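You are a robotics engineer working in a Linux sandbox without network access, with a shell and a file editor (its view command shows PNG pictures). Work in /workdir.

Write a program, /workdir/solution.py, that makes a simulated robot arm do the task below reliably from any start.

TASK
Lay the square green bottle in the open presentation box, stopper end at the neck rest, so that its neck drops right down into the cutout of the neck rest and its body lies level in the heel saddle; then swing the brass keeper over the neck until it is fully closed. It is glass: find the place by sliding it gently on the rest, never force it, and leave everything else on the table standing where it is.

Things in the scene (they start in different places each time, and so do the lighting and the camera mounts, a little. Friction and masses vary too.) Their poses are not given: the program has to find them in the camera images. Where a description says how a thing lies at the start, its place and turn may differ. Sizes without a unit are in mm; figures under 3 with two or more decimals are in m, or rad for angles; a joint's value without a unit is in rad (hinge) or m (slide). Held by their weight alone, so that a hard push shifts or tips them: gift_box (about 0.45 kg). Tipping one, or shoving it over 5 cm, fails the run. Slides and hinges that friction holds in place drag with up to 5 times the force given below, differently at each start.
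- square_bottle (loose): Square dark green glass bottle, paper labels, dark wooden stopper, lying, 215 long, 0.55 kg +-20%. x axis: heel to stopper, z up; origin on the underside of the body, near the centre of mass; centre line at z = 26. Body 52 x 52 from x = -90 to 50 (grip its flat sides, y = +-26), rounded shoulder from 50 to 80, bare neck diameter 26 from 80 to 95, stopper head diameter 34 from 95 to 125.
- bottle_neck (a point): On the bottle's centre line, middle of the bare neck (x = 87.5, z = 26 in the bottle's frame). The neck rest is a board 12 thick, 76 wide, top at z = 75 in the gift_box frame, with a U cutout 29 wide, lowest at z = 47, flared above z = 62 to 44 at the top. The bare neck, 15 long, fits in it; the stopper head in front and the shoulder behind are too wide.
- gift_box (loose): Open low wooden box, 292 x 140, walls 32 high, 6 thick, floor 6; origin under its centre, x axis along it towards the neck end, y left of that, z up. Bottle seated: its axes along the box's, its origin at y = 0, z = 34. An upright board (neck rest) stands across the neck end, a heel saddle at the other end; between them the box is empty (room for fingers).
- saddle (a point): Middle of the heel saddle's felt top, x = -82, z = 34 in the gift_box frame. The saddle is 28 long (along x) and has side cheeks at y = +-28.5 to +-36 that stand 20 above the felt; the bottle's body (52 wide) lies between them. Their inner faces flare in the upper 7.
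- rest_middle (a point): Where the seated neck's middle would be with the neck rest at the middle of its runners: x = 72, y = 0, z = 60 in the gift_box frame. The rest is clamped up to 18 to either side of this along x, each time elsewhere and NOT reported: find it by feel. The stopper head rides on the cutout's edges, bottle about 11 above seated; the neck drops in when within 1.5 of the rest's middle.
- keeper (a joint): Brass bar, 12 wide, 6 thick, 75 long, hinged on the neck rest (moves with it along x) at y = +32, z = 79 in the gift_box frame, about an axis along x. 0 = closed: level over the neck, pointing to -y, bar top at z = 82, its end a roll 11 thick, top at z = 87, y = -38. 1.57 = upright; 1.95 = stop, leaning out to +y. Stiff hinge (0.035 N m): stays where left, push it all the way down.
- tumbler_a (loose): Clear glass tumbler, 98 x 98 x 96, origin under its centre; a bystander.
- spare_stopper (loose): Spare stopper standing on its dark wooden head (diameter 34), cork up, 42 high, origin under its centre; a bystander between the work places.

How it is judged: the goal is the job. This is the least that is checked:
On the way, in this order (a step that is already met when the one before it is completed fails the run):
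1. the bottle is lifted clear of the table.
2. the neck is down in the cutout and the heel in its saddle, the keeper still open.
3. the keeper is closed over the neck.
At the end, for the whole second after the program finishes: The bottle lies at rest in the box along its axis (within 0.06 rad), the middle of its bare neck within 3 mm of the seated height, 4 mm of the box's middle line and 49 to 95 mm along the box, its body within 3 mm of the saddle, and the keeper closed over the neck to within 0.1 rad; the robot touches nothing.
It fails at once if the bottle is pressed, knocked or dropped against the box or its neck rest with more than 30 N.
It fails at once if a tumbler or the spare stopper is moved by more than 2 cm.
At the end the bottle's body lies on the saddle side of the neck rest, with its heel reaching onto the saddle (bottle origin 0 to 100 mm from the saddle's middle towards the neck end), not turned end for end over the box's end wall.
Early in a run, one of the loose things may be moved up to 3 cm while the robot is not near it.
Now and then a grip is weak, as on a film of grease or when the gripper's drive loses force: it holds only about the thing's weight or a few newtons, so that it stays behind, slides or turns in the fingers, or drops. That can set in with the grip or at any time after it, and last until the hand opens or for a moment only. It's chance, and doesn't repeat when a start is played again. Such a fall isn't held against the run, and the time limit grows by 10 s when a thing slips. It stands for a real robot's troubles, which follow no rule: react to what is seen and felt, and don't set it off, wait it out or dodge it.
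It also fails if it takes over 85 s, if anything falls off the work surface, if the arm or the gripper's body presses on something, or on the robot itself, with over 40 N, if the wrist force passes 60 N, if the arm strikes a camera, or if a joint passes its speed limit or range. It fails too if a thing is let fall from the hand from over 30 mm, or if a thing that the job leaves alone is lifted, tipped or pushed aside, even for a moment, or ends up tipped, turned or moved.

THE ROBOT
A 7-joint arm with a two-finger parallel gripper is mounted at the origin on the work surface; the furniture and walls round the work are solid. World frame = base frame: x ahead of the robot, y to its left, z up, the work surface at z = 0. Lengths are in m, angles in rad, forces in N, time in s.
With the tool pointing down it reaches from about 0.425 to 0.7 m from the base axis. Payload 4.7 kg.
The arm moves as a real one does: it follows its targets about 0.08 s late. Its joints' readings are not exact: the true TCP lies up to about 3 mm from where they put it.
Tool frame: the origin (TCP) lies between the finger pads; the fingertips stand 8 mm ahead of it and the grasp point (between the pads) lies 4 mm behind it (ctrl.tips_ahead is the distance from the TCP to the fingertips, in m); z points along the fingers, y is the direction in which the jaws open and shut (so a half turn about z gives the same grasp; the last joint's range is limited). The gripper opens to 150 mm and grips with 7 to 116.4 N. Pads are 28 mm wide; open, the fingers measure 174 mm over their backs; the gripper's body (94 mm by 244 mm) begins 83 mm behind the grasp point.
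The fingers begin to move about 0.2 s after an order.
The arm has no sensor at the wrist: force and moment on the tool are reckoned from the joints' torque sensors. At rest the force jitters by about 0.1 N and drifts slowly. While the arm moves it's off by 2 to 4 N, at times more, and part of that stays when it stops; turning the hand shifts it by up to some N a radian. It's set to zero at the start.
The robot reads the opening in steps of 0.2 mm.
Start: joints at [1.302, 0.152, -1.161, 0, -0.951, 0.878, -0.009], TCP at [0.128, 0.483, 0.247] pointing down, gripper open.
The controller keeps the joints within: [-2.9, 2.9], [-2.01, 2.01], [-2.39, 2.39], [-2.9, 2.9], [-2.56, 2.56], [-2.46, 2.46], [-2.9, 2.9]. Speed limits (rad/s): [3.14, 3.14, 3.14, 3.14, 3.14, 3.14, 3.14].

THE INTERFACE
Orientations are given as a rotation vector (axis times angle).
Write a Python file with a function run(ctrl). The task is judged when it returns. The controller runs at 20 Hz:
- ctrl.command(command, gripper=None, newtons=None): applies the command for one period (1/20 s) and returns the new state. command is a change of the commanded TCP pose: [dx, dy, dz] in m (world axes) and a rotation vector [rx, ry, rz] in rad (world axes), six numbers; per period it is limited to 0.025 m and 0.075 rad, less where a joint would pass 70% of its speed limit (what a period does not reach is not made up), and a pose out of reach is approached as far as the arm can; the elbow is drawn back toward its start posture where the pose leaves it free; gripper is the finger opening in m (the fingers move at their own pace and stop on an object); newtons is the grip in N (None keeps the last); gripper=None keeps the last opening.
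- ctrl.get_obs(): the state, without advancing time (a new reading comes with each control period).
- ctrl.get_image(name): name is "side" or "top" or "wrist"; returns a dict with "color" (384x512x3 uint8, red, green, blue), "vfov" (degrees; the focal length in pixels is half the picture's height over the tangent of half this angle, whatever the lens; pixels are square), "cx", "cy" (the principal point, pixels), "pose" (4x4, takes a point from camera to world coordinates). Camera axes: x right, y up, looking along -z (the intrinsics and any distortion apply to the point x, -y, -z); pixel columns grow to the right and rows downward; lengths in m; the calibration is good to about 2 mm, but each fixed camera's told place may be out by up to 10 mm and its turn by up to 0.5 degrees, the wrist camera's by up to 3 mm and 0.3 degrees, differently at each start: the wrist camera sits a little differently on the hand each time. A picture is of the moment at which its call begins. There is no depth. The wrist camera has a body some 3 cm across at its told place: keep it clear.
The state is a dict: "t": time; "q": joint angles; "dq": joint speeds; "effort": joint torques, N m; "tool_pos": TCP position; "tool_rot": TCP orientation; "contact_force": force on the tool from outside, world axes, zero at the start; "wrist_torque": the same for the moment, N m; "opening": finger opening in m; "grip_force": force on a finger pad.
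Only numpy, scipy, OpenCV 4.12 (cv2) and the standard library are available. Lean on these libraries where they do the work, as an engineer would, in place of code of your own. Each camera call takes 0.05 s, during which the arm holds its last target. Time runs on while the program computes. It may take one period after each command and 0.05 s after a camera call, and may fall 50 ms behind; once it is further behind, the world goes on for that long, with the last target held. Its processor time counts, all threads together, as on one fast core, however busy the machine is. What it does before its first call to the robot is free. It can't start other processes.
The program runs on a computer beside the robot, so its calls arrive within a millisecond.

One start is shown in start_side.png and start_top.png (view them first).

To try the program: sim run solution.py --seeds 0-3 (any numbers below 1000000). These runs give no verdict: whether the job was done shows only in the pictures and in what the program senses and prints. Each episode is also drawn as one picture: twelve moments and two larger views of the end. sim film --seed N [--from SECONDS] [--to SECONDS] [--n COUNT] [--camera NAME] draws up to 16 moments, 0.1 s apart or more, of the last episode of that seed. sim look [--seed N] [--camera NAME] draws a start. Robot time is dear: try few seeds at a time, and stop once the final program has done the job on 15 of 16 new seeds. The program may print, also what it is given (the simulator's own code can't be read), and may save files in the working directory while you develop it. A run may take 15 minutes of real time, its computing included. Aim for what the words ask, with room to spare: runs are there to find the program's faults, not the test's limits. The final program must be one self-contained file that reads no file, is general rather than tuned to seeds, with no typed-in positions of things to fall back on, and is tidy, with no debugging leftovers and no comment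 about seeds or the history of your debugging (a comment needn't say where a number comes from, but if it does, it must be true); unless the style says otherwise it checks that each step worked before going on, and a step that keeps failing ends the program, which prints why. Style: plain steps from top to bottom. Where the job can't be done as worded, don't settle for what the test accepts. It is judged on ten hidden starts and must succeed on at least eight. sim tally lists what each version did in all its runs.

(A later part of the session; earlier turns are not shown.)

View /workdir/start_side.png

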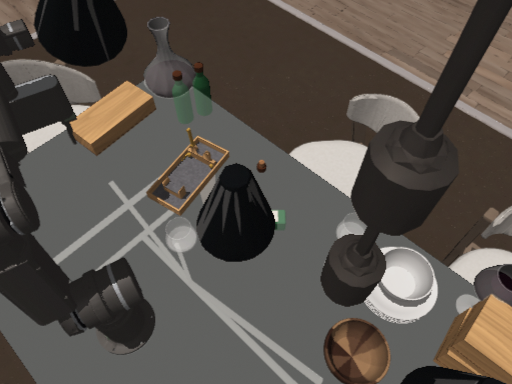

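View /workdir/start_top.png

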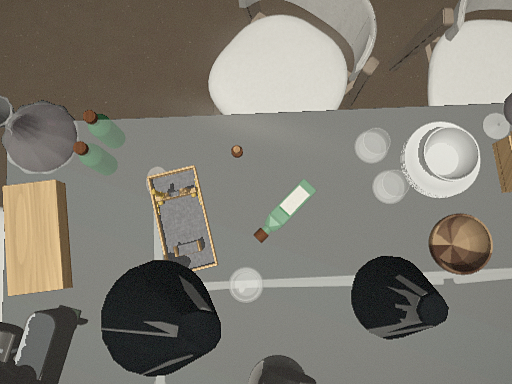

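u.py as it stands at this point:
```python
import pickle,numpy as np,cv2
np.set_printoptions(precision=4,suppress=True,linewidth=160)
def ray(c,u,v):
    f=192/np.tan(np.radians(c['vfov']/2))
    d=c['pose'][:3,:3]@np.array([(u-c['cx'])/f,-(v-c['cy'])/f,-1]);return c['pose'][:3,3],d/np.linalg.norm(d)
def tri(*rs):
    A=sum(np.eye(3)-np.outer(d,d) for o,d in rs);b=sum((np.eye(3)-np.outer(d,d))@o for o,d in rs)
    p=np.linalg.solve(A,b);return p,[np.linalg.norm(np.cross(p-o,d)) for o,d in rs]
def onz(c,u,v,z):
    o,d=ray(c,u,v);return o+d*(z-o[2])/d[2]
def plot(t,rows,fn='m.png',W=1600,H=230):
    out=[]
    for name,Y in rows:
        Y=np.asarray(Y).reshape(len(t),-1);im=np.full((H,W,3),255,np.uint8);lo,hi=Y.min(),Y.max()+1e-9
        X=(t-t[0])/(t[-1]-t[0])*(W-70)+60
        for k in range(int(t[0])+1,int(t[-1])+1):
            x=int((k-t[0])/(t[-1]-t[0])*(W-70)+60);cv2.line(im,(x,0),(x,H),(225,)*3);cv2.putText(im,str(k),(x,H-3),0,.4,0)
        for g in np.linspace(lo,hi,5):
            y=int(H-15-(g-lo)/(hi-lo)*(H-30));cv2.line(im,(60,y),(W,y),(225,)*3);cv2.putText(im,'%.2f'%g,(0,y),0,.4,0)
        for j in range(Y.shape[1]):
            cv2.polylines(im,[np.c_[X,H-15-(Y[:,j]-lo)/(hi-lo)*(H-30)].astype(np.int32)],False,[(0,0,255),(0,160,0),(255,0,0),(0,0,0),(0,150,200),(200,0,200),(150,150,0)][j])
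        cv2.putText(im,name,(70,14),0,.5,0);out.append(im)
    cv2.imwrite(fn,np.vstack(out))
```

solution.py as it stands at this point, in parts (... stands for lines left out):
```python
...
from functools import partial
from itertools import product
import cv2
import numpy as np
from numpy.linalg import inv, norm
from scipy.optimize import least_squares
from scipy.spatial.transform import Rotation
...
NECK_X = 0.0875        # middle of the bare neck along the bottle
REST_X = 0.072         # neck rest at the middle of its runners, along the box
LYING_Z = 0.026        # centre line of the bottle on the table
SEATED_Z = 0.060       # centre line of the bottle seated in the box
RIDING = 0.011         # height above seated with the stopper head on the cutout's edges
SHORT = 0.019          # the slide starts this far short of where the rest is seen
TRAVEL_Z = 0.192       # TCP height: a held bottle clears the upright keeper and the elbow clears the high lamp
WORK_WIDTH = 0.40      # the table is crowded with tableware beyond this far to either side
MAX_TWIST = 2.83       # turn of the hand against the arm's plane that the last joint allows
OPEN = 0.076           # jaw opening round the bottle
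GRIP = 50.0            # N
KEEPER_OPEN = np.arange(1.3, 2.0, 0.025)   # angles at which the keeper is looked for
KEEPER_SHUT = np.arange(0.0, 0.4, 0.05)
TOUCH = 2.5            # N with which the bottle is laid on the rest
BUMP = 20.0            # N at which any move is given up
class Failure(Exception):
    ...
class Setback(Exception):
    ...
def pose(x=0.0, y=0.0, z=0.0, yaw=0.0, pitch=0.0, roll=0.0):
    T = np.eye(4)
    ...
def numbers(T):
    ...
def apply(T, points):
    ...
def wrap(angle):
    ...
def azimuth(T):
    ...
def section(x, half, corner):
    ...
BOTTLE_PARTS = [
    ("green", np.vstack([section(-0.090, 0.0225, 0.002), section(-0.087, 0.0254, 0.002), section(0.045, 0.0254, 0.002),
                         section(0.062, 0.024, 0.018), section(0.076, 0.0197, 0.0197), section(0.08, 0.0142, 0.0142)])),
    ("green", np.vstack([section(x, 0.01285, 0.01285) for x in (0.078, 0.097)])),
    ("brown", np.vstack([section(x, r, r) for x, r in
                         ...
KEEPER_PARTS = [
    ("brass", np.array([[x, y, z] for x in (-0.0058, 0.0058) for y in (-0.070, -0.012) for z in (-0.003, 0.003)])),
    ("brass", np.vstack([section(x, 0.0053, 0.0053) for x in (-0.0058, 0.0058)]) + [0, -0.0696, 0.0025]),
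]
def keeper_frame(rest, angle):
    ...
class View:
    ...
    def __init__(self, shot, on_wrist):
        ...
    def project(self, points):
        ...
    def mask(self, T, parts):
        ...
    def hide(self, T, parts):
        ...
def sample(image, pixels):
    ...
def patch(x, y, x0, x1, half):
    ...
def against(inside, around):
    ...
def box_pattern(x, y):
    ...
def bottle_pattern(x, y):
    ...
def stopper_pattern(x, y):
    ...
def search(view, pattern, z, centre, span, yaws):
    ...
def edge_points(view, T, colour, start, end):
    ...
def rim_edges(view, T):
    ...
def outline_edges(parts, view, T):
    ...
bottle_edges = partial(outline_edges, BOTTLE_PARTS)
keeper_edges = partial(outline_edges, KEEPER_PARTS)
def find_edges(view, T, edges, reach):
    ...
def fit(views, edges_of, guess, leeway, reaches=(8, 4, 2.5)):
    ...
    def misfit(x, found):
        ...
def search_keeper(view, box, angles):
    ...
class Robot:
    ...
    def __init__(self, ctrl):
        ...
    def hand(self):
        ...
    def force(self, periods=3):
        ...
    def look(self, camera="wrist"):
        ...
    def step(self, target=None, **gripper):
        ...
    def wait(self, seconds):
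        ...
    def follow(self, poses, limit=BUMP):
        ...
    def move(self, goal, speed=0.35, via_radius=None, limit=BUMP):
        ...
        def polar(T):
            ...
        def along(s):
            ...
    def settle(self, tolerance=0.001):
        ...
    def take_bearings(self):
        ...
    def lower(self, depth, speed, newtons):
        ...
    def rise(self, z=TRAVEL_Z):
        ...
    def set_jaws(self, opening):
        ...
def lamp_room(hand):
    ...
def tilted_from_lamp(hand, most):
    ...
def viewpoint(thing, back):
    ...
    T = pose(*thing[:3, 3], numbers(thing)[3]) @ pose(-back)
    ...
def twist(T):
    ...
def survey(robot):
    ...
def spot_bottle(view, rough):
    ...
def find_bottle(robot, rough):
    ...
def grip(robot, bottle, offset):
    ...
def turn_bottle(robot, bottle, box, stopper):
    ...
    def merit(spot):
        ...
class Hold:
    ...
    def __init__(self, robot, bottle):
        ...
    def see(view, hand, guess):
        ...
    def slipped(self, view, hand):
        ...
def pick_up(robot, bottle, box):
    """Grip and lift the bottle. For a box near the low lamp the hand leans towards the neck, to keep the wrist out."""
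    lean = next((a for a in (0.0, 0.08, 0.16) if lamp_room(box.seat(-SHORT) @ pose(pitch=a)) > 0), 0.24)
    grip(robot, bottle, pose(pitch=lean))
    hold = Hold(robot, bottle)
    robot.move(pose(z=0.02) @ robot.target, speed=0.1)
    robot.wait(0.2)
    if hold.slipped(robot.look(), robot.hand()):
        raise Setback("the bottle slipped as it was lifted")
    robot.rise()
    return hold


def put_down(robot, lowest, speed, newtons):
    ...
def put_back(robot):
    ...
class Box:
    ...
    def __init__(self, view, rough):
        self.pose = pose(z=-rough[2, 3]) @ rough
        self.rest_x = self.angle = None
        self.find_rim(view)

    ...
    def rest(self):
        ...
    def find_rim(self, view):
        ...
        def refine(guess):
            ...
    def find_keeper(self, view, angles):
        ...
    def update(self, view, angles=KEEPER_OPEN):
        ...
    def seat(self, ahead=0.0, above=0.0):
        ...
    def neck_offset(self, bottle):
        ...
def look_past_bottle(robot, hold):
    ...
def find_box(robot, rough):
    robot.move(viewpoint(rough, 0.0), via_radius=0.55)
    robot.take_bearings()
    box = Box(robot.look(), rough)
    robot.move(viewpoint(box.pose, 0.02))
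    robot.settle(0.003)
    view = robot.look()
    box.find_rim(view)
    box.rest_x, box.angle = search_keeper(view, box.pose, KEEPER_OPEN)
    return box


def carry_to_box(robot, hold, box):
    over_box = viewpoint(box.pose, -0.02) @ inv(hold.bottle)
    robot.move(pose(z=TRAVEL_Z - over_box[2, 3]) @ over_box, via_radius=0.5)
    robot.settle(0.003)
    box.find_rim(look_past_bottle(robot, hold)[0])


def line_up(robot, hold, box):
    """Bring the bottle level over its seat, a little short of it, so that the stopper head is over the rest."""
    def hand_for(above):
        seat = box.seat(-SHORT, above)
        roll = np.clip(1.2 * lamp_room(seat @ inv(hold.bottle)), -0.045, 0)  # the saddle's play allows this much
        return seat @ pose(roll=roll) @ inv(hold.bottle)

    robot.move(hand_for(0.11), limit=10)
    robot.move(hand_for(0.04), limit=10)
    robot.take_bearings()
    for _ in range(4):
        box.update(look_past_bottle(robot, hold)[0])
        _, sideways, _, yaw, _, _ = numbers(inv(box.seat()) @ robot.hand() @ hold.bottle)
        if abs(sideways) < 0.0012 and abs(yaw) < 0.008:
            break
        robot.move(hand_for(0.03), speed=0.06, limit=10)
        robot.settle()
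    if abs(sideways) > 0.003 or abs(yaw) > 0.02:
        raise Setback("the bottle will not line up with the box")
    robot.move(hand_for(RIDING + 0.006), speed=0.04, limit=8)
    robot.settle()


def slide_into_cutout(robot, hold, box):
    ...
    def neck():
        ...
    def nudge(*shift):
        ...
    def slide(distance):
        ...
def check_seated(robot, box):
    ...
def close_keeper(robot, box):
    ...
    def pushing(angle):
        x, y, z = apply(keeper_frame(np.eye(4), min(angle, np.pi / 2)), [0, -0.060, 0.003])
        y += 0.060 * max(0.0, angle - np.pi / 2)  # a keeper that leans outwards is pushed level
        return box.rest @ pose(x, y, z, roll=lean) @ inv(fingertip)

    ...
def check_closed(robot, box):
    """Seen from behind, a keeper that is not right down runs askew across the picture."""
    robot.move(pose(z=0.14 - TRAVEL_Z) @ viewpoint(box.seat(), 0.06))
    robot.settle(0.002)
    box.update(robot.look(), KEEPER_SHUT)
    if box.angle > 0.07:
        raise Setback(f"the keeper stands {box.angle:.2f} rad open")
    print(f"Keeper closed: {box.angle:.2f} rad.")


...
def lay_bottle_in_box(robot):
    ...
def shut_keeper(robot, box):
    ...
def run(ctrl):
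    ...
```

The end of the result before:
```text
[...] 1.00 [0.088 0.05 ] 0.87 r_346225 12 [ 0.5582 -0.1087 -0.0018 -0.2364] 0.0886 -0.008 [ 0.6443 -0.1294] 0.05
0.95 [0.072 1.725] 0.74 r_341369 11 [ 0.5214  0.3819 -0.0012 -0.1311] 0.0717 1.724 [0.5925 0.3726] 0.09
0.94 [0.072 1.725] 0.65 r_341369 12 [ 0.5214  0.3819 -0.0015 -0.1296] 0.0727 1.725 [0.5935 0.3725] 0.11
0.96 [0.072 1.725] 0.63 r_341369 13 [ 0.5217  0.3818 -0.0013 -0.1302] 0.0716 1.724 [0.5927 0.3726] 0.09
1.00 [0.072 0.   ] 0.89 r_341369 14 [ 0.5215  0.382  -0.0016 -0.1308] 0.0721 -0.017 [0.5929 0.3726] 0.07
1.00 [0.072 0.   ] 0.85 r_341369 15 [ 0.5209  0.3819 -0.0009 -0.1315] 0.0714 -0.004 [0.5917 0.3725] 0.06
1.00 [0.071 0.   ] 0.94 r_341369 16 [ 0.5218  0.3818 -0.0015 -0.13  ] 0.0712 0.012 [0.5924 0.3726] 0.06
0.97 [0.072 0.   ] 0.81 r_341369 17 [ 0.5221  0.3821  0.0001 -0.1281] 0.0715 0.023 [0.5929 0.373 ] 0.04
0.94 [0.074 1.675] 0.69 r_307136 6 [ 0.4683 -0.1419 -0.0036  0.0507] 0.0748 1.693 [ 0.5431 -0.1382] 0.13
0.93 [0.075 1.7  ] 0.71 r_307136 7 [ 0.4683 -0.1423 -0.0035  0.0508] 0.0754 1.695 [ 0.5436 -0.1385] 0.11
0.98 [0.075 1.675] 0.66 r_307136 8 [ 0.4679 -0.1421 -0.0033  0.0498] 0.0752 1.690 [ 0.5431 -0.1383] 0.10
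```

```bash
cd /workdir; cat > t13.py <<'E'
from u import *; from solution import *
O=[]
for f,i in (('r_324617',20),('r_341369',17),('r_346225',12),('r_322223',16)):
    D,L=pickle.load(open(f'd/{f}.pkl','rb'));d=D[i];v=View(d,True);b=Box(v,[x[1] for x in D[i-1]['fits']+d['fits'] if x[0]=='rim'][0] if f!='r_324617' else pose(.4708,-.178,0,.069));b.find_keeper(v,KEEPER_SHUT)
    print(f,'cam',apply(inv(b.rest),d['pose'][:3,3]),b.angle,b.pose[2,3])
    for k in range(1,len(L)-1):
        o=L[k]
        if o['contact_force'][2]>9 and o['contact_force'][2]>=max(L[k-1]['contact_force'][2],L[k+1]['contact_force'][2]):
            T=pose(*o['tool_pos']);T[:3,:3]=Rotation.from_rotvec(o['tool_rot']).as_matrix();T=T@pose(yaw=np.pi,roll=np.pi)
            print('   ',o['t'],apply(inv(b.rest)@T,[0,o['opening']/2,-.008])*1e3,numbers(T)[5],o['contact_force'])
    T=keeper_frame(b.rest,0);m=v.project(apply(T,[0,-.04,0])).astype(int);x0,y0=m[0]-65,max(0,m[1]-35);sc=7
    im=cv2.resize(d['color'][y0:y0+70,x0:x0+130,::-1],None,fx=sc,fy=sc,interpolation=cv2.INTER_CUBIC)
    for a in v.project(np.vstack([apply(T,[e[1] for e in keeper_edges(v,T)]),apply(T,[[x,0,0] for x in np.linspace(-.012,.012,9)]),apply(b.pose,[e[1] for e in rim_edges(v,b.pose)])])):cv2.circle(im,np.int32((a-[x0,y0]+.5)*sc),2,(0,0,255),-1)
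    O.append(im)
cv2.imwrite('m.png',np.vstack([np.hstack(O[:2]),np.hstack(O[2:])]))
E
python3 t13.py
```

View /workdir/m.png

```text
r_324617 cam [-0.0137  0.0769  0.338 ] 0.07637877428435473 -0.002432728493988136
    53.625 [ -0.9081 -26.5634  85.0377] -0.2188229785898456 [-2.1157  0.6343 12.1265]
    59.225 [ -0.1022 -27.0454  85.0941] -0.220146943488633 [-0.3945  1.8237 12.1173]
    65.675 [ -0.901  -26.5152  85.1306] -0.21937786820780558 [-0.9964  1.3056 10.836 ]
r_341369 cam [-0.0075  0.0908  0.3226] 0.022929535634002473 0.000135825977715192
    39.1333 [  0.7039 -29.2442  79.9713] 0.13020905833949467 [-3.667  -4.3969 12.0286]
r_346225 cam [-0.0652  0.001   0.3374] -0.008937673300025793 -0.0017639969190727924
    42.4917 [ -0.9235 -28.3005  83.5745] -0.12950084665655154 [ 0.2052 -5.3222 11.8345]
r_322223 cam [-0.0657 -0.0001  0.3357] -0.018074122178290707 0.0001843189440504566
    42.8417 [ -0.13   -27.3772  79.8684] 0.13150157271528307 [-4.4444 -0.9337 11.8676]
```

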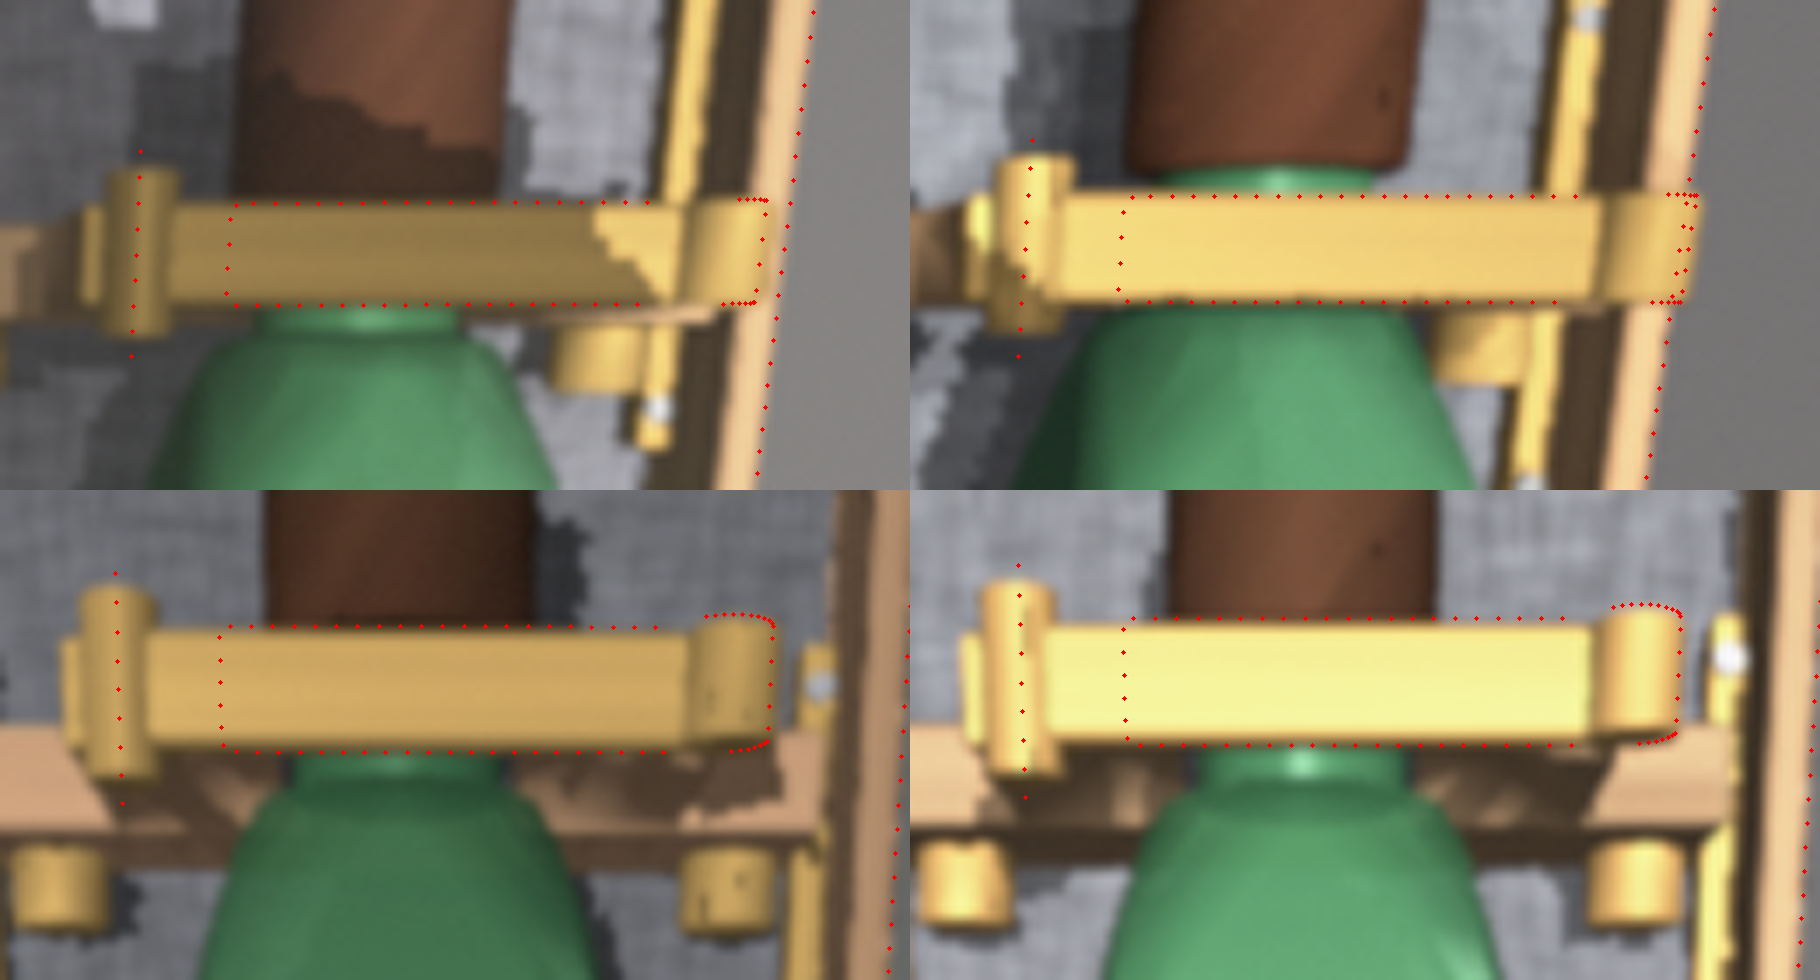

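```bash
cd /workdir; python3 - <<'E'
exec(open('ed.py').read())
between("    box = Box(robot.look(), rough)","def carry_to_box","    return Box(robot.look(), rough)\n\n\n")
rep("        self.rest_x = self.angle = None\n","        self.rest_x, self.angle = REST_X, None  # until the keeper has been seen from near by\n")
rep("box.seat(-SHORT) @ pose(pitch=a)","box.seat(-SHORT - 0.015) @ pose(pitch=a)")
between("        _, sideways, _, yaw","    robot.move(hand_for(RIDING + 0.006), speed",'''        along, sideways, _, yaw, _, _ = numbers(inv(box.seat(-SHORT)) @ robot.hand() @ hold.bottle)
        if abs(along) < 0.008 and abs(sideways) < 0.0012 and abs(yaw) < 0.008:
            break
        robot.move(hand_for(0.03), speed=0.06, limit=10)
        robot.settle()
    if abs(sideways) > 0.003 or abs(yaw) > 0.02:
        raise Setback("the bottle will not line up with the box")
''')
rep('''    robot.move(pose(z=0.14 - TRAVEL_Z) @ viewpoint(box.seat(), 0.06))
''','''    quarter_turn = np.copysign(np.pi / 2, azimuth(box.rest) - 0.15)
    robot.move(pose(z=0.14 - TRAVEL_Z) @ viewpoint(box.rest @ pose(-0.09, yaw=quarter_turn), 0.083))
''')
rep("[0, -0.060, 0.003])\n        y += 0.060","[0, -0.058, 0.003])\n        y += 0.058")
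save()
E
python3 mkdbg.py 0;  sim run dbg.py --seeds 49;  sim run dbg.py --seeds 67; sim run dbg.py --seeds 29
```

```text
seed 49: ran (38.31 s, 0.81 s of it while the program computed)
  peaks (forces smoothed over 0.04 s; joint_speed as a share of its limit): {'wrist_N': 12.03, 'joint_speed': 0.43}
  printed:
      0.1 survey
      0.3 find_box
           1 rim [ 0.4861 -0.1772 -0.0026  0.0675  0.      0.    ] 0.57
      4.2 find_bottle
      9.3 pick_up
     14.8 carry_to_box
     17.7 line_up
           8 bot [ 0.4366 -0.1797  0.0955  0.0736 -0.0241 -0.0462] 0.75
     21.3 slide_into_cutout
     27.3 check_seated
    Bottle seated: neck [-0.7 -0.2 -0. ] mm from the middle of its seat.
     28.3 close_keeper
     34.9 check_closed
    Keeper closed: -0.01 rad.
    log r_324617
seed 49 drawn, picture: /workdir/pics/film_17_49.png
1 run
seed 67: ran (34.31 s, 0.96 s of it while the program computed)
  peaks (forces smoothed over 0.04 s; joint_speed as a share of its limit): {'wrist_N': 11.2, 'joint_speed': 0.62}
  printed:
      0.1 survey
      0.4 find_box
           1 rim [ 0.4897  0.1971 -0.0034 -0.0967  0.      0.    ] 0.54
      3.2 find_bottle
      6.4 pick_up
     10.8 carry_to_box
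     12.7 line_up
     17.8 slide_into_cutout
     23.4 check_seated
    Bottle seated: neck [-0.6 -0.2 -2.2] mm from the middle of its seat.
     24.4 close_keeper
     30.9 check_closed
    Keeper closed: -0.03 rad.
    log r_352574
seed 67 drawn, picture: /workdir/pics/film_18_67.png
1 run
seed 29: ran (38.5 s, 0.9 s of it while the program computed)
  peaks (forces smoothed over 0.04 s; joint_speed as a share of its limit): {'wrist_N': 13.21, 'joint_speed': 0.51}
  printed:
      0.1 survey
      0.4 find_box
      3.8 find_bottle
      9.1 pick_up
     13.3 carry_to_box
     17.0 line_up
     20.8 slide_into_cutout
     27.3 check_seated
    Bottle seated: neck [-1.   0.1 -3. ] mm from the middle of its seat.
     28.3 close_keeper
     35.1 check_closed
    Keeper closed: -0.02 rad.
    log r_344822
seed 29 drawn, picture: /workdir/pics/film_19_29.png
1 run
```

```bash
cd /workdir; sed -n '/^# -* motion/,$p' solution.py; cat > hk1.py <<'E'
def _hook(cur,L,k):
    if cur.get('stage')=='slide_into_cutout' and not cur.get('done'):
        cur['done']=1;return dict(k,newtons=7)
    return k
E
cat > hk2.py <<'E'
def _hook(cur,L,k):
    if cur.get('stage')=='slide_into_cutout' and cur.get('done',0)<12:
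        cur['done']=cur.get('done',0)+1;return dict(k,gripper=.056 if cur['done']<10 else .035)
    return k
E
python3 mkdbg.py 0 hk1.py; sim run dbg.py --seeds 2; python3 mkdbg.py 0 hk2.py; sim run dbg.py --seeds 5
```

```text
# ---------------------------------------------------------------- motion

class Robot:
    """Moves the hand, keeping track of the commanded pose, and watches the force and the grip."""

    def __init__(self, ctrl):
        self.ctrl = ctrl
        self.state = ctrl.get_obs()
        self.target = self.hand()
        self.forces = [self.state["contact_force"]]
        self.holding = False
        self.grasp = None  # hand pose in which the bottle was last gripped

    def hand(self):
        T = pose(*self.state["tool_pos"])
        T[:3, :3] = Rotation.from_rotvec(self.state["tool_rot"]).as_matrix()
        return T @ pose(yaw=np.pi, roll=np.pi)

    def force(self, periods=3):
        return np.mean(self.forces[-periods:], axis=0)

    def look(self, camera="wrist"):
        """Take a picture; hand() then gives the pose in which it was taken."""
        self.state = self.ctrl.get_obs()
        return View(self.ctrl.get_image(camera), camera == "wrist")

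    def step(self, target=None, **gripper):
        target = self.target if target is None else target
        turn = Rotation.from_matrix(target[:3, :3] @ self.target[:3, :3].T).as_rotvec()
        self.state = self.ctrl.command(np.r_[target[:3, 3] - self.target[:3, 3], turn], **gripper)
        self.target = target
        self.forces.append(self.state["contact_force"])
        if self.holding and self.state["opening"] < 0.045:
            self.holding = False
            raise Setback("the bottle slid out of the fingers")

    def wait(self, seconds):
        for _ in range(round(seconds / 0.05)):
            self.step()

    def follow(self, poses, limit=BUMP):
        """Step through poses; on meeting a force over limit, step back and give up."""
        free, passed = self.force(), [self.target]
        for target in poses:
            self.step(target)
            passed.append(target)
            if norm(self.force(2) - free) > limit:
                for target in passed[:-8:-1]:
                    self.step(target)
                raise Setback("the hand met something in its way")

    def move(self, goal, speed=0.35, via_radius=None, limit=BUMP):
        """Move smoothly, swinging about the base so that the last joint never passes through its gap."""
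        def polar(T):
            _, _, z, yaw, pitch, roll = numbers(T)
            return np.array([azimuth(T), norm(T[:2, 3]), z, wrap(yaw - azimuth(T)), pitch, roll])

        def along(s):
            a, r, z, twist, pitch, roll = start + s * change
            r -= dip * np.sin(np.pi * s)
            return pose(r * np.cos(a), r * np.sin(a), z, a + twist, pitch, roll)

        start = polar(self.target)
        change = polar(goal) - start
        dip = max(0.0, start[1] + change[1] / 2 - via_radius) * min(1.0, abs(change[0]) / 0.4) if via_radius else 0.0
        length = norm(goal[:3, 3] - self.target[:3, 3]) + dip
        turn = norm([change[0] + change[3], change[4], change[5]])
        seconds = max(1.5 * length / speed, 1.5 * turn / 1.4, 2.2 * np.sqrt(length), 0.2)
        s = np.linspace(0, 1, int(seconds / 0.05) + 2)[1:]
        self.follow(map(along, 3 * s ** 2 - 2 * s ** 3), limit)

    def settle(self, tolerance=0.001):
        """Wait for the joints to work off their friction."""
        self.wait(0.2)
        for _ in range(14):
            if norm((self.hand() - self.target)[:3, 3]) < tolerance and max(abs(self.state["dq"])) < 0.02:
                return
            self.step()

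    def take_bearings(self):
        """Come to rest in free air and take the measured pose as the commanded one."""
        self.wait(0.7)
        self.target = self.hand()

    def lower(self, depth, speed, newtons):
        """Go down by at most depth until the hand is held up with newtons. True if it was."""
        free = []
        for _ in range(int(depth / speed / 0.05)):
            self.step(pose(z=-speed * 0.05) @ self.target)
            free = free if len(free) >= 8 else free + [self.force(1)[2]]
            if self.force()[2] - np.median(free) > newtons:
                return True
        return False

    def rise(self, z=TRAVEL_Z):
        self.move(pose(z=z - self.target[2, 3]) @ self.target)

    def set_jaws(self, opening):
        self.holding = False
        self.step(gripper=opening, newtons=GRIP)
        self.wait(0.2)
        for _ in range(20):
            before = self.state["opening"]
            self.wait(0.1)
            if abs(self.state["opening"] - before) < 0.0005:
                return


def lamp_room(hand):
    """Angle by which the arm may still swing to the right before it comes near the low lamp (< 0: too near).

    The forearm sets the limit; with the arm drawn in, the wrist's housing sets an earlier one.
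    """
    wrist = hand @ pose(z=0.4)
    return azimuth(wrist) - max(-0.27, -0.20 - 2 * (norm(wrist[:2, 3]) - 0.42))


def tilted_from_lamp(hand, most):
    """The hand tilted about its TCP, by at most the given angle, to take the wrist away from the low lamp."""
    tilt = np.clip(-1.2 * lamp_room(hand), 0, most)
    frame = pose(*hand[:3, 3], azimuth(hand))
    return frame @ pose(roll=-tilt) @ inv(frame) @ hand


def viewpoint(thing, back):
    """Hand pose at travel height, back from a thing along its x, kept within the arm's limits."""
    T = pose(*thing[:3, 3], numbers(thing)[3]) @ pose(-back)
    a, r = azimuth(T), np.clip(norm(T[:2, 3]), 0.44, 0.68)
    a -= min(0.0, lamp_room(pose(yaw=a) @ pose(r)))
    return pose(r * np.cos(a), r * np.sin(a), TRAVEL_Z, a + np.clip(wrap(numbers(T)[3] - a), -MAX_TWIST, MAX_TWIST))


def twist(T):
    return abs(wrap(numbers(T)[3] - azimuth(T)))


# ---------------------------------------------------------------- steps

def survey(robot):
    """Rough poses of the box, the bottle and the spare stopper from the top camera."""
    if azimuth(robot.target) < 0.9:
        robot.move(pose(yaw=1.0) @ pose(0.48, 0, TRAVEL_Z))
    view, middle, span = robot.look("top"), (0.55, 0.1), 0.4
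    box_score, box = search(view, box_pattern, 0.032, middle, span, np.arange(-np.pi, np.pi, 0.07))
    bottle_score, bottle = search(view, bottle_pattern, 0.035, middle, span, np.arange(-np.pi, np.pi, 0.1))
    if box_score < 0.25 or bottle_score < 0.4:
        raise Failure("the top camera does not show the " + ("box" if box_score < 0.25 else "bottle"))
    view.hide(bottle, BOTTLE_PARTS)
    view.hide(box, [("wood", np.array(list(product((-0.155, 0.155), (-0.085, 0.085), (0.0,)))))])
    _, stopper = search(view, stopper_pattern, 0.03, (box[:2, 3] + bottle[:2, 3]) / 2, 0.25, [0])
    return box, bottle, stopper


def spot_bottle(view, rough):
    """Pose of the bottle, lying anyhow near rough, in one wrist picture."""
    matches = [search(view, bottle_pattern, z, rough[:2, 3], 0.07, np.arange(-np.pi, np.pi, 0.08))
               for z in (0.035, 0.075)]
    bottle = max(matches, key=lambda match: match[0])[1]
    bottle, share = fit([view], bottle_edges, bottle, [0.02, 0.02, 0.02, 0.1, 0.15, 0], (10, 6, 3, 2.5))
    if share < 0.5:
        raise Setback("the wrist camera does not show the bottle where it was expected")
    return bottle


def find_bottle(robot, rough):
    """Exact pose of the bottle from two wrist pictures that agree. Leaves the hand above it."""
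    for _ in range(3):
        robot.move(viewpoint(rough, 0.05), via_radius=0.55)
        robot.take_bearings()
        views = [robot.look()]
        rough = spot_bottle(views[0], rough)
        robot.move(pose(z=min(0.0, rough[2, 3] + 0.13 - TRAVEL_Z)) @ viewpoint(rough, 0.0))
        robot.settle(0.002)
        views.append(robot.look())
        bottle, share = fit(views, bottle_edges, rough, [0.01, 0.01, 0.02, 0.05, 0.15, 0], (5, 2.5))
        x, y, z, yaw, pitch, _ = numbers(bottle)
        if z < LYING_Z + 0.010 and abs(pitch) < 0.07:  # flat on the table
            bottle, share = fit(views, bottle_edges, pose(x, y, z, yaw), [0.01, 0.01, 0.004, 0.05, 0, 0], (4, 2.5))
            bottle[2, 3] = LYING_Z
        if share > 0.55:
            return bottle
    raise Setback("the pictures of the bottle disagree")


def grip(robot, bottle, offset):
    """Close the jaws on the bottle's flat sides at its centre of mass, the hand turned by offset against it."""
    x, y, z, yaw, pitch, _ = numbers(bottle)
    grasp = tilted_from_lamp(pose(x, y, z - 0.003, yaw, np.clip(pitch, -0.3, 0.3)) @ offset, 0.09)
    robot.move(grasp @ pose(z=robot.target[2, 3] - grasp[2, 3]))
    robot.move(grasp @ pose(z=0.05), limit=12)
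    robot.settle(0.002)
    seen, share = fit([robot.look()], bottle_edges, bottle, [0.005, 0.005, 0.01, 0.02, 0.02, 0])
    if share < 0.5 or norm(seen[:2, 3] - bottle[:2, 3]) > 0.005:
        raise Setback("the bottle has moved")
    robot.move(grasp, speed=0.08, limit=10)
    robot.settle()
    robot.set_jaws(0.035)
    if not 0.048 < robot.state["opening"] < 0.058:
        raise Setback(f"the jaws closed to {robot.state['opening'] * 1000:.0f} mm, not on the bottle's flat sides")
    robot.holding, robot.grasp = True, grasp


def turn_bottle(robot, bottle, box, stopper):
    """With the neck towards the robot the hand cannot face it: lay the bottle down again a little turned."""
    outline = np.array(list(product(np.linspace(-0.09, 0.125, 9), (-0.026, 0.026), (0,))))

    def merit(spot):
        points = apply(spot, outline)
        radii = norm(points[:, :2], axis=1)
        room = min(norm(np.maximum(abs(apply(inv(box), points)[:, :2]) - [0.146, 0.070], 0), axis=1).min() - 0.03,
                   norm(points[:, :2] - stopper[:2, 3], axis=1).min() - 0.035,
                   radii.min() - 0.36, 0.73 - radii.max(), 0.02 + lamp_room(spot) / 2)
        return min(room, 0.04) - 0.2 * norm(spot[:2, 3] - bottle[:2, 3])

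    spots = []
    for dx, dy, side in product(np.arange(-0.06, 0.061, 0.02), np.arange(-0.06, 0.061, 0.02), (-1, 1)):
        place = pose(dx, dy) @ bottle
        spots.append(pose(*place[:3, 3], azimuth(place) + side * (MAX_TWIST - 0.15)))
    spot = max(spots, key=merit)
    grip(robot, bottle, pose(yaw=np.pi))
    robot.rise(robot.target[2, 3] + 0.05)
    robot.move(spot @ inv(bottle) @ robot.target)
    put_down(robot, LYING_Z, 0.04, 10)
    return spot


class Hold:
    """How the bottle sits in the hand, as the wrist camera sees it."""

    def __init__(self, robot, bottle):
        view, hand = robot.look(), robot.hand()
        bottle = bottle @ pose(roll=numbers(inv(bottle) @ hand)[5] / 2)  # tilted jaws may or may not have rolled it
        bottle, share = fit([view], bottle_edges, bottle, [0.01, 0.01, 0.01, 0.02, 0, 0])
        if share < 0.6:
            raise Setback("the bottle is not in the hand as it should be")
        self.bottle = inv(hand) @ bottle
        self.seen = self.see(view, hand, self.bottle)

    @staticmethod
    def see(view, hand, guess):
        seen, share = fit([view], bottle_edges, hand @ guess, [0.01, 0.002, 0.01, 0.01, 0.1, 0], (10, 4, 2.5))
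        if share < 0.6:
            raise Setback("the bottle has turned or slid far in the fingers")
        return inv(hand) @ seen

    def slipped(self, view, hand):
        """True if the bottle has moved in the fingers; its new place is then taken over."""
        seen = self.see(view, hand, self.seen)
        marks = [[0.05, 0, 0], [0.11, 0, 0]]
        shift = abs(apply(seen, marks) - apply(self.seen, marks)).max(axis=0)
        if np.all(shift < [0.0015, 0.002, 0.003]):
            return False
        self.bottle, self.seen = seen @ inv(self.seen) @ self.bottle, seen
        return True


def pick_up(robot, bottle, box):
    """Grip and lift the bottle. For a box near the low lamp the hand leans towards the neck, to keep the wrist out."""
    lean = next((a for a in (0.0, 0.08, 0.16) if lamp_room(box.seat(-SHORT - 0.015) @ pose(pitch=a)) > 0), 0.24)
    grip(robot, bottle, pose(pitch=lean))
    hold = Hold(robot, bottle)
    robot.move(pose(z=0.02) @ robot.target, speed=0.1)
    robot.wait(0.2)
    if hold.slipped(robot.look(), robot.hand()):
        raise Setback("the bottle slipped as it was lifted")
    robot.rise()
    return hold


def put_down(robot, lowest, speed, newtons):
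    """Lower a held bottle on to what is under it, at most to the height lowest, let go and withdraw upwards."""
    if robot.holding:
        robot.holding = False
        robot.lower(robot.target[2, 3] - (lowest - 0.004), speed, newtons)
    robot.set_jaws(OPEN)
    robot.rise()


def put_back(robot):
    """Return a bottle that is still held to where it was taken from, and empty the hand."""
    if robot.holding:
        try:
            robot.move(pose(z=robot.target[2, 3] - robot.grasp[2, 3]) @ robot.grasp, via_radius=0.5)
        except Setback as setback:
            print("On the way back:", setback)
    put_down(robot, LYING_Z, 0.04 if robot.holding and robot.grasp[2, 3] < LYING_Z else 0.02, 10)


class Box:
    """The box, the place of its neck rest and the angle of its keeper, as the wrist camera sees them."""

    def __init__(self, view, rough):
        self.pose = pose(z=-rough[2, 3]) @ rough
        self.rest_x, self.angle = REST_X, None  # until the keeper has been seen from near by
        self.find_rim(view)

    @property
    def rest(self):
        return self.pose @ pose(self.rest_x)

    def find_rim(self, view):
        """Refine the box's pose; if its rim is not all where it was, search round about."""
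        def refine(guess):
            return fit([view], rim_edges, guess, [0.02, 0.02, 0.005, 0.1, 0, 0], (12, 6, 2.5))

        fits = [refine(self.pose)]
        if fits[0][1] < 0.88:
            yaws = numbers(self.pose)[3] + np.arange(-0.4, 0.4, 0.04)
            fits.append(refine(pose(z=-0.032) @ search(view, box_pattern, 0.032, self.pose[:2, 3], 0.07, yaws)[1]))
        seen, share = max(fits, key=lambda result: result[1])
        if share < 0.6:
            raise Setback("the box's rim is not clear in the wrist picture")
        self.pose = seen

    def find_keeper(self, view, angles):
        rest_x, angle = search_keeper(view, self.pose, angles)
        guess = keeper_frame(self.pose @ pose(rest_x), angle)
        seen, share = fit([view], keeper_edges, guess, [0.004, 0, 0, 0, 0, 0.1], (4, 2.5))
        if share < 0.35:
            raise Setback("the keeper is not where it should be in the wrist picture")
        change = numbers(inv(guess) @ seen)
        self.rest_x, self.angle = rest_x + change[0], angle - change[5]

    def update(self, view, angles=KEEPER_OPEN):
        self.find_rim(view)
        self.find_keeper(view, angles)

    def seat(self, ahead=0.0, above=0.0):
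        """The bottle's pose when seated, shifted along the box and upwards."""
        return self.rest @ pose(ahead - NECK_X, 0, SEATED_Z + above)

    def neck_offset(self, bottle):
        """Where the bottle's neck is against its seated place, along the box's axes."""
        return apply(inv(self.seat()) @ bottle, [NECK_X, 0, 0]) - [NECK_X, 0, 0]


def look_past_bottle(robot, hold):
    """A wrist picture with the held bottle left out, and whether the bottle has slipped."""
    view, hand = robot.look(), robot.hand()
    slipped = hold.slipped(view, hand)
    view.hide(hand @ hold.bottle, BOTTLE_PARTS)
    return view, slipped


def find_box(robot, rough):
    robot.move(viewpoint(rough, 0.0), via_radius=0.55)
    robot.take_bearings()
    return Box(robot.look(), rough)


def carry_to_box(robot, hold, box):
    over_box = viewpoint(box.pose, -0.02) @ inv(hold.bottle)
    robot.move(pose(z=TRAVEL_Z - over_box[2, 3]) @ over_box, via_radius=0.5)
    robot.settle(0.003)
    box.find_rim(look_past_bottle(robot, hold)[0])


def line_up(robot, hold, box):
    """Bring the bottle level over its seat, a little short of it, so that the stopper head is over the rest."""
    def hand_for(above):
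        seat = box.seat(-SHORT, above)
        roll = np.clip(1.2 * lamp_room(seat @ inv(hold.bottle)), -0.045, 0)  # the saddle's play allows this much
        return seat @ pose(roll=roll) @ inv(hold.bottle)

    robot.move(hand_for(0.11), limit=10)
    robot.move(hand_for(0.04), limit=10)
    robot.take_bearings()
    for _ in range(4):
        box.update(look_past_bottle(robot, hold)[0])
        along, sideways, _, yaw, _, _ = numbers(inv(box.seat(-SHORT)) @ robot.hand() @ hold.bottle)
        if abs(along) < 0.008 and abs(sideways) < 0.0012 and abs(yaw) < 0.008:
            break
        robot.move(hand_for(0.03), speed=0.06, limit=10)
        robot.settle()
    if abs(sideways) > 0.003 or abs(yaw) > 0.02:
        raise Setback("the bottle will not line up with the box")
    robot.move(hand_for(RIDING + 0.006), speed=0.04, limit=8)
    robot.settle()


def slide_into_cutout(robot, hold, box):
    """Glide the stopper head on to the rest and slide it along with a light touch until the neck drops in.

    The slide halts where the picture puts the rest. If the rest still bears the head there, it goes on
    to the places on either side.
    """
    def neck():
        return box.neck_offset(robot.hand() @ hold.bottle)

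    def nudge(*shift):
        robot.step(pose(*box.pose[:3, :3] @ shift) @ robot.target)

    def slide(distance):
        """Advance at 5 mm/s, then dwell, giving way in height and sideways. True once the neck has dropped."""
        periods = int(abs(distance) / 0.00025) + 1
        for period in range(periods + 36):
            moving = period < periods
            support = robot.force(2) - free
            if norm(support) > 12:
                raise Setback("the bottle catches on the rest")
            up = np.clip((0.00005 if moving else 0.0001) * (support[2] - TOUCH), -0.00025, 0.0004)
            push = support @ box.pose[:3, 1]
            aside = 0.00005 * (push - np.clip(push, -2, 2))
            nudge(distance / periods * moving, aside, up)
            if neck()[2] < RIDING / 2:
                return True
        return False

    for _ in range(12):  # the force reading differs in motion, so its zero is taken under way
        nudge(0.00025, 0, -0.0001)
    free = robot.force(10)
    dropped = slide(-0.0007 - box.neck_offset(robot.target @ hold.bottle)[0])
    for place in (0.0, 0.002, -0.002, 0.004):
        if dropped:
            break
        view, slipped = look_past_bottle(robot, hold)
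        if slipped:
            raise Setback("the bottle has slipped in the fingers on the rest")
        box.update(view)
        dropped = slide(place - neck()[0])
    if not dropped:
        raise Setback("the neck does not drop into the cutout")
    robot.lower(neck()[2] + 0.004, 0.005, TOUCH)


def check_seated(robot, box):
    robot.rise(0.14)
    robot.settle(0.002)
    view = robot.look()
    bottle, share = fit([view], bottle_edges, box.seat(), [0.01, 0.005, 0.01, 0.02, 0.02, 0])
    view.hide(bottle, BOTTLE_PARTS)
    box.update(view)
    offset, turn = box.neck_offset(bottle), numbers(inv(box.pose) @ bottle)[3]
    if share < 0.6 or max(abs(offset[:2])) > 0.004 or not -0.008 < offset[2] < 0.004 or abs(turn) > 0.05:
        raise Setback("the bottle does not lie in its seat")
    print(f"Bottle seated: neck {np.round(offset * 1000, 1)} mm from the middle of its seat.")


def close_keeper(robot, box):
    """Sweep the keeper over with the tip of the left finger and press it on to its stop."""
    # Jaw opening and lean keep the hand's body and the arm towards the middle of the table.
    opening = np.interp(azimuth(box.rest), [-0.15, 0.45], [0.05, 0.15])
    lean = np.interp(azimuth(box.rest), [-0.3, 0.45], [-0.22, 0.13])
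    fingertip = pose(0, opening / 2, -robot.ctrl.tips_ahead)

    def pushing(angle):
        x, y, z = apply(keeper_frame(np.eye(4), min(angle, np.pi / 2)), [0, -0.058, 0.003])
        y += 0.058 * max(0.0, angle - np.pi / 2)  # a keeper that leans outwards is pushed level
        return box.rest @ pose(x, y, z, roll=lean) @ inv(fingertip)

    first = box.angle + 0.35
    robot.rise()
    robot.step(gripper=opening)
    robot.move(pose(z=TRAVEL_Z - pushing(first)[2, 3]) @ pushing(first))
    robot.move(pushing(first), speed=0.15, limit=10)
    robot.settle(0.002)
    robot.follow(map(pushing, np.arange(first, 0.15, -0.035)), limit=15)
    robot.wait(0.2)
    pressed = robot.lower(0.02, 0.01, 7.0)
    robot.rise(0.14)
    if not pressed:
        raise Setback("the keeper's stop was not felt")


def check_closed(robot, box):
    """Seen from behind, a keeper that is not right down runs askew across the picture."""
    quarter_turn = np.copysign(np.pi / 2, azimuth(box.rest) - 0.15)
    robot.move(pose(z=0.14 - TRAVEL_Z) @ viewpoint(box.rest @ pose(-0.09, yaw=quarter_turn), 0.083))
    robot.settle(0.002)
    box.update(robot.look(), KEEPER_SHUT)
    if box.angle > 0.07:
        raise Setback(f"the keeper stands {box.angle:.2f} rad open")
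    print(f"Keeper closed: {box.angle:.2f} rad.")


# ---------------------------------------------------------------- the job

def lay_bottle_in_box(robot):
    rough_bottle = box = None
    for _ in range(5):
        bottle = None
        try:
            if rough_bottle is None:
                rough_box, rough_bottle, stopper = survey(robot)
            if box is None:
                box = find_box(robot, rough_box)
            bottle = find_bottle(robot, rough_bottle)
            if twist(bottle) > MAX_TWIST:
                bottle = find_bottle(robot, turn_bottle(robot, bottle, box.pose, stopper))
            hold = pick_up(robot, bottle, box)
            carry_to_box(robot, hold, box)
            try:
                line_up(robot, hold, box)
                slide_into_cutout(robot, hold, box)
                robot.set_jaws(OPEN)
            except Setback as setback:
                print("Laying the bottle down as it is:", setback)
                put_down(robot, SEATED_Z, 0.008, 4)
            check_seated(robot, box)
            return box
        except Setback as setback:
            print("Starting again:", setback)
            put_back(robot)
            rough_bottle = None if bottle is None else robot.hand()
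    raise Failure("the bottle could not be seated")


def shut_keeper(robot, box):
    for _ in range(3):
        try:
            close_keeper(robot, box)
            check_closed(robot, box)
            return
        except Setback as setback:
            print("Pushing the keeper again:", setback)
    raise Failure("the keeper could not be closed")


def run(ctrl):
    robot = Robot(ctrl)
    robot.step(gripper=OPEN, newtons=GRIP)
    try:
        box = lay_bottle_in_box(robot)
        shut_keeper(robot, box)
    except (Failure, Setback) as failure:
        print("Stopped:", failure)
seed 2: ran (35.69 s, 0.84 s of it while the program computed)
  peaks (forces smoothed over 0.04 s; joint_speed as a share of its limit): {'wrist_N': 12.27, 'joint_speed': 0.49}
  printed:
      0.1 survey
      0.4 find_box
           1 rim [ 0.5794 -0.0494 -0.     -0.1997  0.      0.    ] 0.36
      4.3 find_bottle
      8.7 pick_up
     12.9 carry_to_box
     15.8 line_up
     18.9 slide_into_cutout
     24.5 check_seated
    Bottle seated: neck [ 0.8 -0.3 -2.8] mm from the middle of its seat.
     25.5 close_keeper
     32.2 check_closed
    Keeper closed: -0.01 rad.
    log r_330833
seed 2 drawn, picture: /workdir/pics/film_20_2.png
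1 run
seed 5: ran (69.06 s, 2.16 s of it while the program computed)
  peaks (forces smoothed over 0.04 s; joint_speed as a share of its limit): {'wrist_N': 15.72, 'joint_speed': 0.43}
  printed:
      0.1 survey
      0.7 find_box
      3.8 find_bottle
      8.2 pick_up
     12.4 carry_to_box
     14.6 line_up
     18.3 slide_into_cutout
    Laying the bottle down as it is: the bottle has slipped in the fingers on the rest
     23.9 put_down
     25.8 check_seated
    Starting again: the bottle does not lie in its seat
     26.7 put_down
     27.6 find_bottle
     30.0 pick_up
    Starting again: the bottle slipped as it was lifted
     34.0 put_down
     38.3 find_bottle
     41.2 pick_up
     46.0 carry_to_box
     46.9 line_up
     50.3 slide_into_cutout
     57.6 check_seated
    Bottle seated: neck [-0.8 -0.4 -5.1] mm from the middle of its seat.
     58.7 close_keeper
     65.6 check_closed
    Keeper closed: -0.02 rad.
    log r_319740
seed 5 drawn, picture: /workdir/pics/film_21_5.png
1 run
```

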